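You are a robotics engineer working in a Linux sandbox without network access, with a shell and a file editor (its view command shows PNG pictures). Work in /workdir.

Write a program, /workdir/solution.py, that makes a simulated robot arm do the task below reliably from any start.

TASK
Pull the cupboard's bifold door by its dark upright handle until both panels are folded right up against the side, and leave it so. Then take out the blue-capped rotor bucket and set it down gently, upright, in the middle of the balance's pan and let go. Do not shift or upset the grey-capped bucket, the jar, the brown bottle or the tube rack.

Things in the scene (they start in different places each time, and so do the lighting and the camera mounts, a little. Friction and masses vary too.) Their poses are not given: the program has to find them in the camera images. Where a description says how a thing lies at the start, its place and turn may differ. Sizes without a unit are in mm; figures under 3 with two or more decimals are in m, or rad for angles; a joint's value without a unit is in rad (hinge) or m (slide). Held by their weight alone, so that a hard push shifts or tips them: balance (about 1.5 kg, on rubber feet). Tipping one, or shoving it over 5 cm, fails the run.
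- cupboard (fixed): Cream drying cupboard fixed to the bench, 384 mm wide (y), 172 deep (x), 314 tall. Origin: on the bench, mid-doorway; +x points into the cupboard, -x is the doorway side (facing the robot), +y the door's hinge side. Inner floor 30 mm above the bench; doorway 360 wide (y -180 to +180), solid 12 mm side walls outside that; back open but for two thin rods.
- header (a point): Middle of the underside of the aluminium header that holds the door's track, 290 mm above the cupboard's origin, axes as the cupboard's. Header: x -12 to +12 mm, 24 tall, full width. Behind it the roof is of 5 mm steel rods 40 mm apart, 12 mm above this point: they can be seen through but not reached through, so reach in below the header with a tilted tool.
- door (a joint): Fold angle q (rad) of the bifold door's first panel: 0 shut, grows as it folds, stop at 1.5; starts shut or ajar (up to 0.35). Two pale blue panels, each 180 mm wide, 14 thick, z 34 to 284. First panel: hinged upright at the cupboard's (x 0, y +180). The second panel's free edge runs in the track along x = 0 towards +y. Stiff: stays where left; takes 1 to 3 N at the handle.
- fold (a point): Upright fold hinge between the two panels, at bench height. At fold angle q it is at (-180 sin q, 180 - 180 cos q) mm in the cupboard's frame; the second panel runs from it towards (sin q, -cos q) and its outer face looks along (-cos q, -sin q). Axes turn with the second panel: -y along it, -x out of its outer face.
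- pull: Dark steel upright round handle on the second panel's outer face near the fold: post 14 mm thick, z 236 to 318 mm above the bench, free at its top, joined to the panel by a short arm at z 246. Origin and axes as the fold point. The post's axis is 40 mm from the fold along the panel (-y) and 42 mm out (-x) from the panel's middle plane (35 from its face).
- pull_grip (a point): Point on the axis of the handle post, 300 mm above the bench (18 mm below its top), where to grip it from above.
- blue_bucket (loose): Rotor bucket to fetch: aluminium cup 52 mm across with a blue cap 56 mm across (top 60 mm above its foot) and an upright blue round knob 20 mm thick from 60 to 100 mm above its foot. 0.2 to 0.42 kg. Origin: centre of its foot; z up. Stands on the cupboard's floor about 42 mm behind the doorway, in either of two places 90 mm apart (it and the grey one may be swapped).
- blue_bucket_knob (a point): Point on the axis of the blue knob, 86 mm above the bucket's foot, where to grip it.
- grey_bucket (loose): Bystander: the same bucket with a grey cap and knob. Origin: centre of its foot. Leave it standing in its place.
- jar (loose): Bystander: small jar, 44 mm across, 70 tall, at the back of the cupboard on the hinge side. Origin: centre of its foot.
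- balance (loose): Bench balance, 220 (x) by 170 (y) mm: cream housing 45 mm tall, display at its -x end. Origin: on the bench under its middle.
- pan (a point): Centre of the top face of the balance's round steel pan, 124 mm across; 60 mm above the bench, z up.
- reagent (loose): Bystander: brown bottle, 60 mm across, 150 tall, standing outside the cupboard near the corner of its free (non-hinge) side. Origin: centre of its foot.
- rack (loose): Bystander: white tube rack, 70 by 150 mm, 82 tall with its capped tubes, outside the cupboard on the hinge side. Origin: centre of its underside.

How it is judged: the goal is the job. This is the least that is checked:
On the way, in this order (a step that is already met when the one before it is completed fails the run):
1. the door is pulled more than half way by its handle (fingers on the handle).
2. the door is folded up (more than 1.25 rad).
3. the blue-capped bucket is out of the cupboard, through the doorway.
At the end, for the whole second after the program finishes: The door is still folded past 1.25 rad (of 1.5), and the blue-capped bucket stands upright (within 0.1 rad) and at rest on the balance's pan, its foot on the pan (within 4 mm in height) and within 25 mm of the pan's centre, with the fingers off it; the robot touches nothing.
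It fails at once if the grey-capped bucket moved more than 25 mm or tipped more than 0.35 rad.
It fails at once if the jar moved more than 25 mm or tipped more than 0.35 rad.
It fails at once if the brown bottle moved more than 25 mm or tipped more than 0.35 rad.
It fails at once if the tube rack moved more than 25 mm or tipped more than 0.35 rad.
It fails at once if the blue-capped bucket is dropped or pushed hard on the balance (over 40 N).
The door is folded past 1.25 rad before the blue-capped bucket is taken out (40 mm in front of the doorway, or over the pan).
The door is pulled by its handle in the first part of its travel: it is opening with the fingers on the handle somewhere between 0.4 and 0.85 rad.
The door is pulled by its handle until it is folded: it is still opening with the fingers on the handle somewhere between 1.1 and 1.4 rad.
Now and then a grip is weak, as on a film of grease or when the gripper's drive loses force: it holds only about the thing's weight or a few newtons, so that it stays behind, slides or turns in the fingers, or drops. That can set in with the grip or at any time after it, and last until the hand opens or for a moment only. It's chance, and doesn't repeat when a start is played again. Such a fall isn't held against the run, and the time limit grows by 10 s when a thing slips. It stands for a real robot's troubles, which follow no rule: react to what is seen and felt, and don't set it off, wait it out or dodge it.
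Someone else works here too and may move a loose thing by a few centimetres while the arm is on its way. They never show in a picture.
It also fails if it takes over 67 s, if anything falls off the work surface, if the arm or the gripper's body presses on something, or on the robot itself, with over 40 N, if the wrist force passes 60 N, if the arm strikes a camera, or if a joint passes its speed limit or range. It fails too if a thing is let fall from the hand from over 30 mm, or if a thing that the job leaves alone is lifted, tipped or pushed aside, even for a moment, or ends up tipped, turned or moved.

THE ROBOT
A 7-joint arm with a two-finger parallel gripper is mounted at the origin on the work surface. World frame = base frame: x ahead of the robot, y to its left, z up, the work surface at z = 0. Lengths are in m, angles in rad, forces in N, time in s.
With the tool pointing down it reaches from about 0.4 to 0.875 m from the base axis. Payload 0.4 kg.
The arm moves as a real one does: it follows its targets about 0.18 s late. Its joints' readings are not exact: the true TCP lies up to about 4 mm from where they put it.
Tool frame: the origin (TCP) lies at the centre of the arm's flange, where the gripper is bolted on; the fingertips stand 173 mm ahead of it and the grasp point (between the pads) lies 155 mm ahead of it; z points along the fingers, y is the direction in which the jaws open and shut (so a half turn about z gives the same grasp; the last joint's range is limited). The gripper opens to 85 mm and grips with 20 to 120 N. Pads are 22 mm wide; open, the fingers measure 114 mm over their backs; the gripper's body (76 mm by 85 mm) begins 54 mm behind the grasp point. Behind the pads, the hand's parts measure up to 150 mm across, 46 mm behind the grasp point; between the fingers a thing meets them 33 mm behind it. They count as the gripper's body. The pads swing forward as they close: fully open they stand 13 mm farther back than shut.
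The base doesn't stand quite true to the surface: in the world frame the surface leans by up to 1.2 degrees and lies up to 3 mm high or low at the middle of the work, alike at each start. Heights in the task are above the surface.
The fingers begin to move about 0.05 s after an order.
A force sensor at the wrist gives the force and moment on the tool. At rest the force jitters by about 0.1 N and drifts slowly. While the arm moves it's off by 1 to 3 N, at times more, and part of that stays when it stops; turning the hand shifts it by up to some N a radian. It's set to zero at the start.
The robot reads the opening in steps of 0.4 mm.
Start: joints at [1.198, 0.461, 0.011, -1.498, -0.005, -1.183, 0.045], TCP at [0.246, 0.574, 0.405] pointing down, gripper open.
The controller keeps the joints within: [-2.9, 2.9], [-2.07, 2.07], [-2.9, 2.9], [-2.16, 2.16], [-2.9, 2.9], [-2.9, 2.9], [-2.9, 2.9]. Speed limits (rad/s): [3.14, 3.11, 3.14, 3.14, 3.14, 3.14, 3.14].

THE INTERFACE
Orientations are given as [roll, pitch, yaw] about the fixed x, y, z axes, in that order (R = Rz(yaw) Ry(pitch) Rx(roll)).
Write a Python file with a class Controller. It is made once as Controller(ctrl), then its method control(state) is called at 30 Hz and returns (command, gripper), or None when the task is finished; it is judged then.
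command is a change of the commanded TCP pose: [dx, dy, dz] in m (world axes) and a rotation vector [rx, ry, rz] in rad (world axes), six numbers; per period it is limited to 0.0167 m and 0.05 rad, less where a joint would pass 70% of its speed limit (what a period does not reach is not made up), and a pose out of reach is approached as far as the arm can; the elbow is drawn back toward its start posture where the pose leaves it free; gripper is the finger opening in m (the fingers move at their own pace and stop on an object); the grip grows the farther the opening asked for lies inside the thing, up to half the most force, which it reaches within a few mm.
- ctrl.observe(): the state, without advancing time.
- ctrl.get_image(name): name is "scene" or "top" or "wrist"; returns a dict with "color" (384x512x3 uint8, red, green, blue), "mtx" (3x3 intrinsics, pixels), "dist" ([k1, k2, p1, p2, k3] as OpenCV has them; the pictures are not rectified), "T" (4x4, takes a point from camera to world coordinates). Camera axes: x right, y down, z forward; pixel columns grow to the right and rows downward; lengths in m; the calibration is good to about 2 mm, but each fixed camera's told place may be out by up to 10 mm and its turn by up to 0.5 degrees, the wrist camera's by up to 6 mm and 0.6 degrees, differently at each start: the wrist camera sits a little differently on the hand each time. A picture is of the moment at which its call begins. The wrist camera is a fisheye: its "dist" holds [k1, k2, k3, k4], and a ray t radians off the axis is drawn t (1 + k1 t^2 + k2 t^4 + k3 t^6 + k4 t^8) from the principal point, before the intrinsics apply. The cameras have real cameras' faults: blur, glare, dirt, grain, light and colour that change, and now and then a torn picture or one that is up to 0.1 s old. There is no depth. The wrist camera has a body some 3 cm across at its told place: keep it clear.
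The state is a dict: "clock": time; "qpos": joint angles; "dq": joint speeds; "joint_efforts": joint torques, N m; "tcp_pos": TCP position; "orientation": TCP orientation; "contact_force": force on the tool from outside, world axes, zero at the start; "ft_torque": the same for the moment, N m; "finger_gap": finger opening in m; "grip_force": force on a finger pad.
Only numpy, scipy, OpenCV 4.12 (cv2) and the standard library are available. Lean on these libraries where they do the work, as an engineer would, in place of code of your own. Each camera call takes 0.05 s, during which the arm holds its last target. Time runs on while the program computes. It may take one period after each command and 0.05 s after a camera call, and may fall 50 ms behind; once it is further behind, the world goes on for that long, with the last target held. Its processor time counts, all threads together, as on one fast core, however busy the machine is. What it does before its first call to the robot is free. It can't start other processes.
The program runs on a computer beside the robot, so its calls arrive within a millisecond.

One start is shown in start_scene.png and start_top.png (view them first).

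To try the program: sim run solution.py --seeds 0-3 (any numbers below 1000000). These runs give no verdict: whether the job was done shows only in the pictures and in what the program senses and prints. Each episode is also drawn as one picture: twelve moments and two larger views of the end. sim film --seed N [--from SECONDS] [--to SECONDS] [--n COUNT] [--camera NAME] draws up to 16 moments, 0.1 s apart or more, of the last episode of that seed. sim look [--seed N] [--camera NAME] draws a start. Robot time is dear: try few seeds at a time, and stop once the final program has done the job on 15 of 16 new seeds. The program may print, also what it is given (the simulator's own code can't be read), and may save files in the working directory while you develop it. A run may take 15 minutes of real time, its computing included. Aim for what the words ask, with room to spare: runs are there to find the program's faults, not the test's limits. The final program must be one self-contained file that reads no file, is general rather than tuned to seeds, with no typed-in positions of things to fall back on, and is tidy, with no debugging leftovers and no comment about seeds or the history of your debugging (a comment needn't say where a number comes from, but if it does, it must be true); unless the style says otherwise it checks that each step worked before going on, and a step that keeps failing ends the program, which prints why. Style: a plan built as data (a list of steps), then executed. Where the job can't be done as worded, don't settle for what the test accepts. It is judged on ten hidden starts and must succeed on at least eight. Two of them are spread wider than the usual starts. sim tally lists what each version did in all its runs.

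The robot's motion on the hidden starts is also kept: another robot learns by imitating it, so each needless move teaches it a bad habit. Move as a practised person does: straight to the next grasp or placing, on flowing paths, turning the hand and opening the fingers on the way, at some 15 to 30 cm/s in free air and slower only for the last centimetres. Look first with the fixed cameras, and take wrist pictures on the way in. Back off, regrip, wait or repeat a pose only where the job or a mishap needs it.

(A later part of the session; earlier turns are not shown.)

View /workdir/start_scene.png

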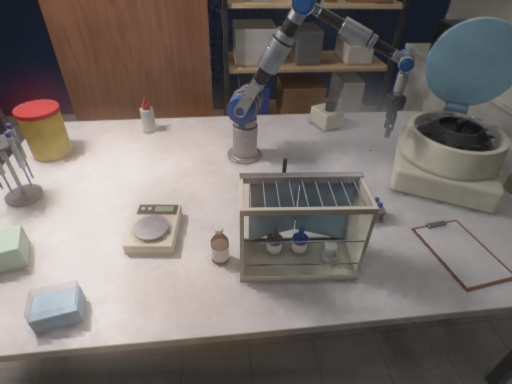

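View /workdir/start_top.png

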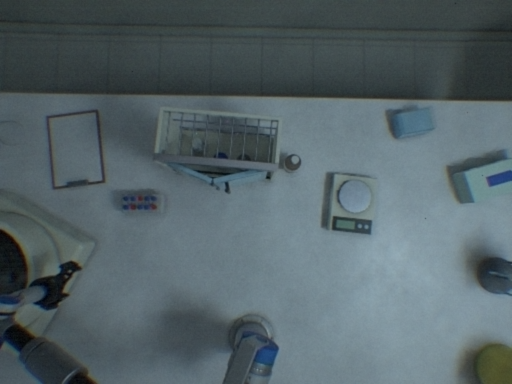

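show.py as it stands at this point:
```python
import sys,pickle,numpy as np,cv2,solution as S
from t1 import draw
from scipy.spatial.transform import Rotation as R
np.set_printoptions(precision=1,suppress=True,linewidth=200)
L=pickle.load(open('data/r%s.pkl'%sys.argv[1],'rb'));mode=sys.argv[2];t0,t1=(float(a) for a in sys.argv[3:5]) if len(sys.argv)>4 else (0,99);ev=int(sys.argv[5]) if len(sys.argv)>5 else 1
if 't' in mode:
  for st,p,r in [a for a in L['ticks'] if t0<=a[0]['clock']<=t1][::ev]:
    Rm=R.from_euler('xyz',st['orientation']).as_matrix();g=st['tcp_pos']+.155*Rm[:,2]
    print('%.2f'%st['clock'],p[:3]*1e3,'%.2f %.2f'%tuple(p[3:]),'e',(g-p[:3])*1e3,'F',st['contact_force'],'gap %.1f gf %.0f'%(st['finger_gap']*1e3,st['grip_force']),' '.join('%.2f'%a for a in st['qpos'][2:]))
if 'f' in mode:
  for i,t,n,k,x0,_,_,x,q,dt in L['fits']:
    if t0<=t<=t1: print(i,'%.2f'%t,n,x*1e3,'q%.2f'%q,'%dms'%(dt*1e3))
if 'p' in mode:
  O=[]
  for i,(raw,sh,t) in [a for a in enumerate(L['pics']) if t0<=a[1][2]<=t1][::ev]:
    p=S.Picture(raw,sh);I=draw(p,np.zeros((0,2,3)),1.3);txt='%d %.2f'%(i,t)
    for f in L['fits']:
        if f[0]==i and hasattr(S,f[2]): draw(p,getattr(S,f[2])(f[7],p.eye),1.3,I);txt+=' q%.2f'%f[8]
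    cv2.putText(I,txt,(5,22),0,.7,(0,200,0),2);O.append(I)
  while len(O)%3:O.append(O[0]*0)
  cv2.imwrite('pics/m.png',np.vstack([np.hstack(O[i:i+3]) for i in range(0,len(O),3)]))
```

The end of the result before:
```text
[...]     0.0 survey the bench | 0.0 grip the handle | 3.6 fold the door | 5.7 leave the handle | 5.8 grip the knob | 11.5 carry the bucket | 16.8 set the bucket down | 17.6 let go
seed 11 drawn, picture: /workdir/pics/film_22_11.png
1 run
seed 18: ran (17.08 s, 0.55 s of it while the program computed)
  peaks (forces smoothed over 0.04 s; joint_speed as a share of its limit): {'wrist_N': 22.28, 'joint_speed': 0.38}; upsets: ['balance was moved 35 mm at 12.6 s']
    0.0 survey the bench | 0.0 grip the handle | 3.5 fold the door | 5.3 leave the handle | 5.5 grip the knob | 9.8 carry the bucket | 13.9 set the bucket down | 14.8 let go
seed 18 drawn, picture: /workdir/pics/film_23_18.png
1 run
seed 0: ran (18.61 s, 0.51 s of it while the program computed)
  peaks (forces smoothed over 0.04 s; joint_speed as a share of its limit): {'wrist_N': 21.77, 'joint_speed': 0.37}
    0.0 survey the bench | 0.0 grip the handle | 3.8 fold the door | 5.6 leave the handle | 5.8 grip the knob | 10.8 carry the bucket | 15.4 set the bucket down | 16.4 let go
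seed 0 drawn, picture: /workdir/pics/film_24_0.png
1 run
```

```bash
cd /workdir; for s in 11 18 0; do echo == $s; python3 show.py $s f 1 99 | awk '{ if ($3=="bucket_model" && n++>14 && n%4) next; print}'; done; python3 show.py 18 p 11.8 20 2
```

View /workdir/pics/m.png

View /workdir/pics/film_22_11.png

```text
== 11
3 2.19 door_model [ 489.5  157.8   -2.7 -202.2   59.7] q0.62 23ms
4 2.31 door_model [ 488.9  159.8   -0.7 -196.9   55.2] q0.56 26ms
5 2.42 door_model [ 488.8  160.7   -0.2 -194.3   53.4] q0.52 36ms
6 2.54 door_model [ 488.5  161.2    1.5 -190.3   51.4] q0.50 30ms
7 2.66 door_model [ 489.6  161.3    4.  -195.1   52.8] q0.51 29ms
8 2.77 door_model [ 488.2  161.8   -0.5 -191.5   56.6] q0.46 27ms
9 2.89 door_model [ 488.9  161.7    3.7 -185.1   45.9] q0.51 26ms
10 3.01 door_model [ 487.6  161.9   -1.7 -203.6   58. ] q0.52 28ms
11 3.12 door_model [ 487.7  161.8   -0.8 -201.4   54.9] q0.52 25ms
12 8.78 bucket_model [521.5  78.   28.9] q0.72 19ms
13 8.89 bucket_model [521.7  78.   28.9] q0.72 16ms
14 9.01 bucket_model [522.   78.1  28.5] q0.65 19ms
15 9.12 bucket_model [522.1  78.   28.6] q0.67 26ms
16 9.24 bucket_model [521.9  77.8  28.8] q0.62 13ms
17 9.36 bucket_model [521.7  77.7  29. ] q0.62 23ms
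18 9.47 bucket_model [521.8  77.6  29. ] q0.67 20ms
19 9.59 bucket_model [521.8  77.6  29. ] q0.66 22ms
20 9.71 bucket_model [521.8  77.4  29. ] q0.65 18ms
21 9.82 bucket_model [521.7  77.4  29. ] q0.64 16ms
22 9.94 bucket_model [521.7  77.3  29.1] q0.62 13ms
23 10.06 bucket_model [521.5  77.2  29.1] q0.64 16ms
24 10.18 bucket_model [521.3  77.1  29.4] q0.63 14ms
25 10.29 bucket_model [521.3  76.9  29.2] q0.62 14ms
26 10.41 bucket_model [521.1  77.   29.3] q0.63 15ms
27 10.53 bucket_model [521.4  77.1  29.1] q0.64 13ms
31 11.46 bucket_model [521.9  76.8  29. ] q0.47 10ms
32 11.46 balance_model [ 420.4 -334.6   -0.5 -270.7] q0.50 19ms
34 11.74 balance_model [ 421.9 -333.2   -0.5 -260.1] q0.53 19ms
36 11.97 balance_model [ 421.3 -333.3   -0.5 -261. ] q0.52 23ms
38 12.21 balance_model [ 420.4 -334.6   -0.5 -270.7] q0.55 21ms
39 12.32 bucket_model [521.9  76.8  29. ] q0.47 11ms
40 12.44 balance_model [ 419.6 -333.1   -0.5 -264.8] q0.51 22ms
42 12.68 balance_model [ 419.4 -334.4   -0.5 -274.3] q0.52 20ms
44 12.91 balance_model [ 419.5 -334.7   -0.5 -276.9] q0.51 16ms
46 13.14 balance_model [ 420.1 -334.9   -0.5 -275.9] q0.51 22ms
47 13.26 bucket_model [521.8  76.8  29.1] q0.48 12ms
48 13.38 balance_model [ 420.1 -335.2   -0.5 -276.7] q0.55 14ms
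50 13.61 balance_model [ 420.3 -335.5   -0.5 -277.6] q0.56 16ms
52 13.84 balance_model [ 421.5 -333.9   -0.5 -264.8] q0.52 15ms
54 14.07 balance_model [ 420.9 -334.8   -0.5 -269.1] q0.55 19ms
55 14.19 bucket_model [521.9  76.8  28.9] q0.49 12ms
56 14.31 balance_model [ 420.4 -335.    -0.5 -273. ] q0.56 12ms
58 14.54 balance_model [ 419.5 -333.8   -0.5 -264.2] q0.76 18ms
60 14.78 balance_model [ 419.5 -333.8   -0.5 -263.4] q0.76 17ms
62 15.01 balance_model [ 419.4 -333.7   -0.5 -263.7] q0.74 15ms
63 15.12 bucket_model [521.9  76.8  28.9] q0.48 14ms
64 15.24 balance_model [ 419.4 -333.6   -0.5 -265. ] q0.74 17ms
66 15.47 balance_model [ 419.7 -333.6   -0.5 -266.7] q0.73 17ms
68 15.71 balance_model [ 419.5 -333.7   -0.5 -264.7] q0.71 15ms
69 15.82 balance_model [ 417.8 -335.1    1.3 -267.5] q0.55 15ms
70 15.94 balance_model [ 417.8 -335.1    1.4 -267.5] q0.52 17ms
70 15.94 bucket_model [521.8  76.8  29. ] q0.48 11ms
71 16.06 balance_model [ 417.3 -335.4    1.8 -269.8] q0.50 23ms
72 16.18 balance_model [ 417.4 -334.9    1.7 -264.7] q0.49 20ms
73 16.29 balance_model [ 417.3 -334.6    1.7 -265.1] q0.48 18ms
74 16.41 balance_model [ 417.2 -334.7    1.7 -266.4] q0.50 18ms
74 16.41 bucket_model [521.8  76.8  29. ] q0.48 11ms
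75 18.39 balance_model [ 416.5 -335.1    1.8 -270.4] q0.53 19ms
== 18
3 2.44 door_model [ 584.7  174.8   -2.1 -186.5  358.4] q0.54 26ms
4 2.56 door_model [ 584.   176.6    0.4 -182.1  349.6] q0.53 30ms
5 2.67 door_model [ 583.2  177.1   -0.7 -177.6  348.8] q0.54 35ms
6 2.79 door_model [ 582.5  177.4   -0.2 -177.4  343. ] q0.54 29ms
7 2.91 door_model [ 582.4  177.7    1.1 -178.   337. ] q0.55 25ms
8 3.02 door_model [ 583.7  177.     0.7 -175.2  351.9] q0.53 28ms
9 8.01 bucket_model [624.9 182.2  30.2] q0.76 16ms
10 8.12 bucket_model [625.  182.7  30.4] q0.74 20ms
11 8.24 bucket_model [625.4 183.3  30.6] q0.78 16ms
12 8.36 bucket_model [625.7 183.6  30.6] q0.78 15ms
13 8.47 bucket_model [625.6 183.9  30.6] q0.77 14ms
14 8.59 bucket_model [625.9 184.2  30.5] q0.75 15ms
15 8.71 bucket_model [625.8 184.4  30.7] q0.73 16ms
16 8.82 bucket_model [625.7 184.5  30.7] q0.71 13ms
17 8.94 bucket_model [625.5 184.7  30.9] q0.70 14ms
18 9.06 bucket_model [625.5 184.8  31.1] q0.70 13ms
19 9.18 bucket_model [625.6 184.9  31. ] q0.70 14ms
20 9.79 bucket_model [625.4 185.5  31.6] q0.50 11ms
21 9.79 balance_model [ 522.1 -273.8    0.4    9.6] q0.62 24ms
22 9.99 bucket_model [625.4 185.5  31.6] q0.51 10ms
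23 10.11 balance_model [ 522.2 -273.9    0.4    9.1] q0.62 23ms
24 10.22 bucket_model [625.4 185.5  31.5] q0.51 16ms
25 10.34 balance_model [ 522.1 -273.8    0.4   11.1] q0.62 29ms
26 10.46 bucket_model [625.4 185.5  31.5] q0.52 18ms
27 10.57 balance_model [ 522.1 -273.9    0.4    8.6] q0.62 25ms
28 10.69 bucket_model [625.4 185.5  31.5] q0.50 15ms
29 10.81 balance_model [ 522.1 -273.9    0.4    9. ] q0.62 18ms
31 11.04 balance_model [ 522.  -273.8    0.4    9.9] q0.62 18ms
33 11.28 balance_model [ 522.1 -273.8    0.4    9.5] q0.62 16ms
35 11.51 balance_model [ 522.  -273.8    0.4    9.6] q0.62 14ms
36 11.62 bucket_model [625.4 185.4  31.6] q0.52 9ms
37 11.74 balance_model [ 519.9 -273.2    0.4   -5. ] q0.70 13ms
39 11.97 balance_model [ 520.  -273.3    0.4   -5.8] q0.70 23ms
41 12.21 balance_model [ 520.  -273.2    0.4   -4.8] q0.69 16ms
43 12.44 balance_model [ 519.9 -273.3    0.4   -5.4] q0.70 13ms
44 12.56 bucket_model [625.3 185.4  31.5] q0.50 8ms
45 12.68 balance_model [ 550.5 -254.7    0.4   12. ] q0.67 13ms
47 12.91 balance_model [ 550.  -254.3    0.4    0.3] q0.61 16ms
48 13.03 balance_model [ 548.9 -262.6    2.3    2.9] q0.52 31ms
49 13.14 balance_model [ 549.2 -262.5    2.4   -0.6] q0.50 16ms
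50 13.26 balance_model [ 549.8 -261.6    2.    -1. ] q0.45 19ms
50 13.26 bucket_model [625.3 185.4  31.6] q0.51 11ms
51 13.38 balance_model [ 549.8 -261.3    1.7   -0.2] q0.46 32ms
52 13.49 balance_model [ 549.1 -262.1    2.    -4.7] q0.44 29ms
53 15.62 balance_model [ 548.6 -262.6    2.5    2.7] q0.50 36ms
== 0
3 2.51 door_model [ 539.1   97.4   -0.7 -196.9  300.7] q0.58 19ms
4 2.62 door_model [ 538.4   96.1   -2.9 -200.4  300.2] q0.60 31ms
5 2.74 door_model [ 537.4   97.6   -0.4 -201.1  288.6] q0.55 42ms
6 2.86 door_model [ 537.5   97.3   -2.3 -195.8  298. ] q0.57 34ms
7 2.98 door_model [ 537.    97.5    0.6 -195.3  290.7] q0.60 43ms
8 3.09 door_model [ 536.8   97.8    1.6 -193.4  285.6] q0.60 46ms
9 3.21 door_model [ 536.7   97.5    1.  -193.3  287.2] q0.58 45ms
10 8.29 bucket_model [571.5  12.4  28.7] q0.55 15ms
11 8.41 bucket_model [571.4  12.9  29.1] q0.55 17ms
12 8.53 bucket_model [571.2  13.3  29.4] q0.57 14ms
13 8.64 bucket_model [571.   13.3  29.5] q0.58 18ms
14 8.76 bucket_model [571.1  13.6  29.2] q0.55 12ms
15 8.88 bucket_model [571.1  13.8  28.9] q0.53 11ms
16 8.99 bucket_model [571.1  14.   28.8] q0.52 22ms
17 9.11 bucket_model [571.7  14.3  28. ] q0.51 26ms
18 9.22 bucket_model [571.7  14.6  27.8] q0.47 11ms
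19 9.34 bucket_model [571.9  14.5  27.6] q0.52 14ms
20 9.46 bucket_model [571.7  14.6  27.8] q0.50 16ms
21 9.57 bucket_model [571.6  14.7  27.7] q0.52 11ms
22 9.69 bucket_model [571.6  14.7  27.8] q0.54 20ms
23 9.81 bucket_model [571.6  14.7  27.8] q0.54 12ms
24 9.93 bucket_model [571.8  14.8  27.6] q0.52 13ms
25 10.04 bucket_model [571.6  14.9  27.9] q0.55 13ms
29 10.82 balance_model [ 412.3 -387.     0.6 -333.7] q0.59 20ms
30 11.03 bucket_model [571.9  15.5  28. ] q0.46 11ms
31 11.15 balance_model [ 412.4 -386.9    0.6 -333.4] q0.60 14ms
33 11.38 balance_model [ 412.6 -386.4    0.6 -329.6] q0.58 18ms
35 11.62 balance_model [ 412.7 -386.4    0.6 -329.9] q0.61 16ms
37 11.85 balance_model [ 412.6 -385.8    0.6 -326.2] q0.59 17ms
38 11.97 bucket_model [571.8  15.5  27.8] q0.35 12ms
39 12.08 balance_model [ 413.1 -386.3    0.6 -327.9] q0.61 25ms
41 12.32 balance_model [ 413.8 -386.9    0.6 -329.8] q0.64 18ms
43 12.55 balance_model [ 414.  -386.1    0.6 -324.7] q0.68 14ms
45 12.78 balance_model [ 414.1 -386.1    0.6 -324.3] q0.69 22ms
46 12.90 bucket_model [571.7  15.6  27.4] q0.38 10ms
47 13.02 balance_model [ 413.8 -385.4    0.6 -323.9] q0.64 14ms
49 13.25 balance_model [ 418.2 -393.2    0.6 -329. ] q0.57 19ms
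51 13.48 balance_model [ 418.  -393.5    0.6 -334.1] q0.58 16ms
53 13.72 balance_model [ 418.2 -392.9    0.6 -327.4] q0.61 25ms
54 13.83 bucket_model [571.8  15.5  22. ] q0.35 20ms
55 13.95 balance_model [ 418.2 -393.6    0.6 -333.4] q0.59 28ms
57 14.18 balance_model [ 418.6 -393.5    0.6 -332.5] q0.54 27ms
59 14.42 balance_model [ 419.5 -392.8    0.6 -326.3] q0.58 26ms
61 14.65 balance_model [ 421.3 -393.1    0.6 -308.7] q0.51 25ms
62 14.77 balance_model [ 416.  -390.6    0.6 -309.5] q0.31 17ms
62 14.77 bucket_model [571.8  15.5  22. ] q0.36 12ms
63 14.88 balance_model [ 415.9 -390.6    0.6 -309.9] q0.31 28ms
64 15.00 balance_model [ 415.8 -390.9    0.5 -315.4] q0.34 25ms
65 17.18 balance_model [ 415.1 -392.2    0.3 -331.3] q0.35 23ms
```

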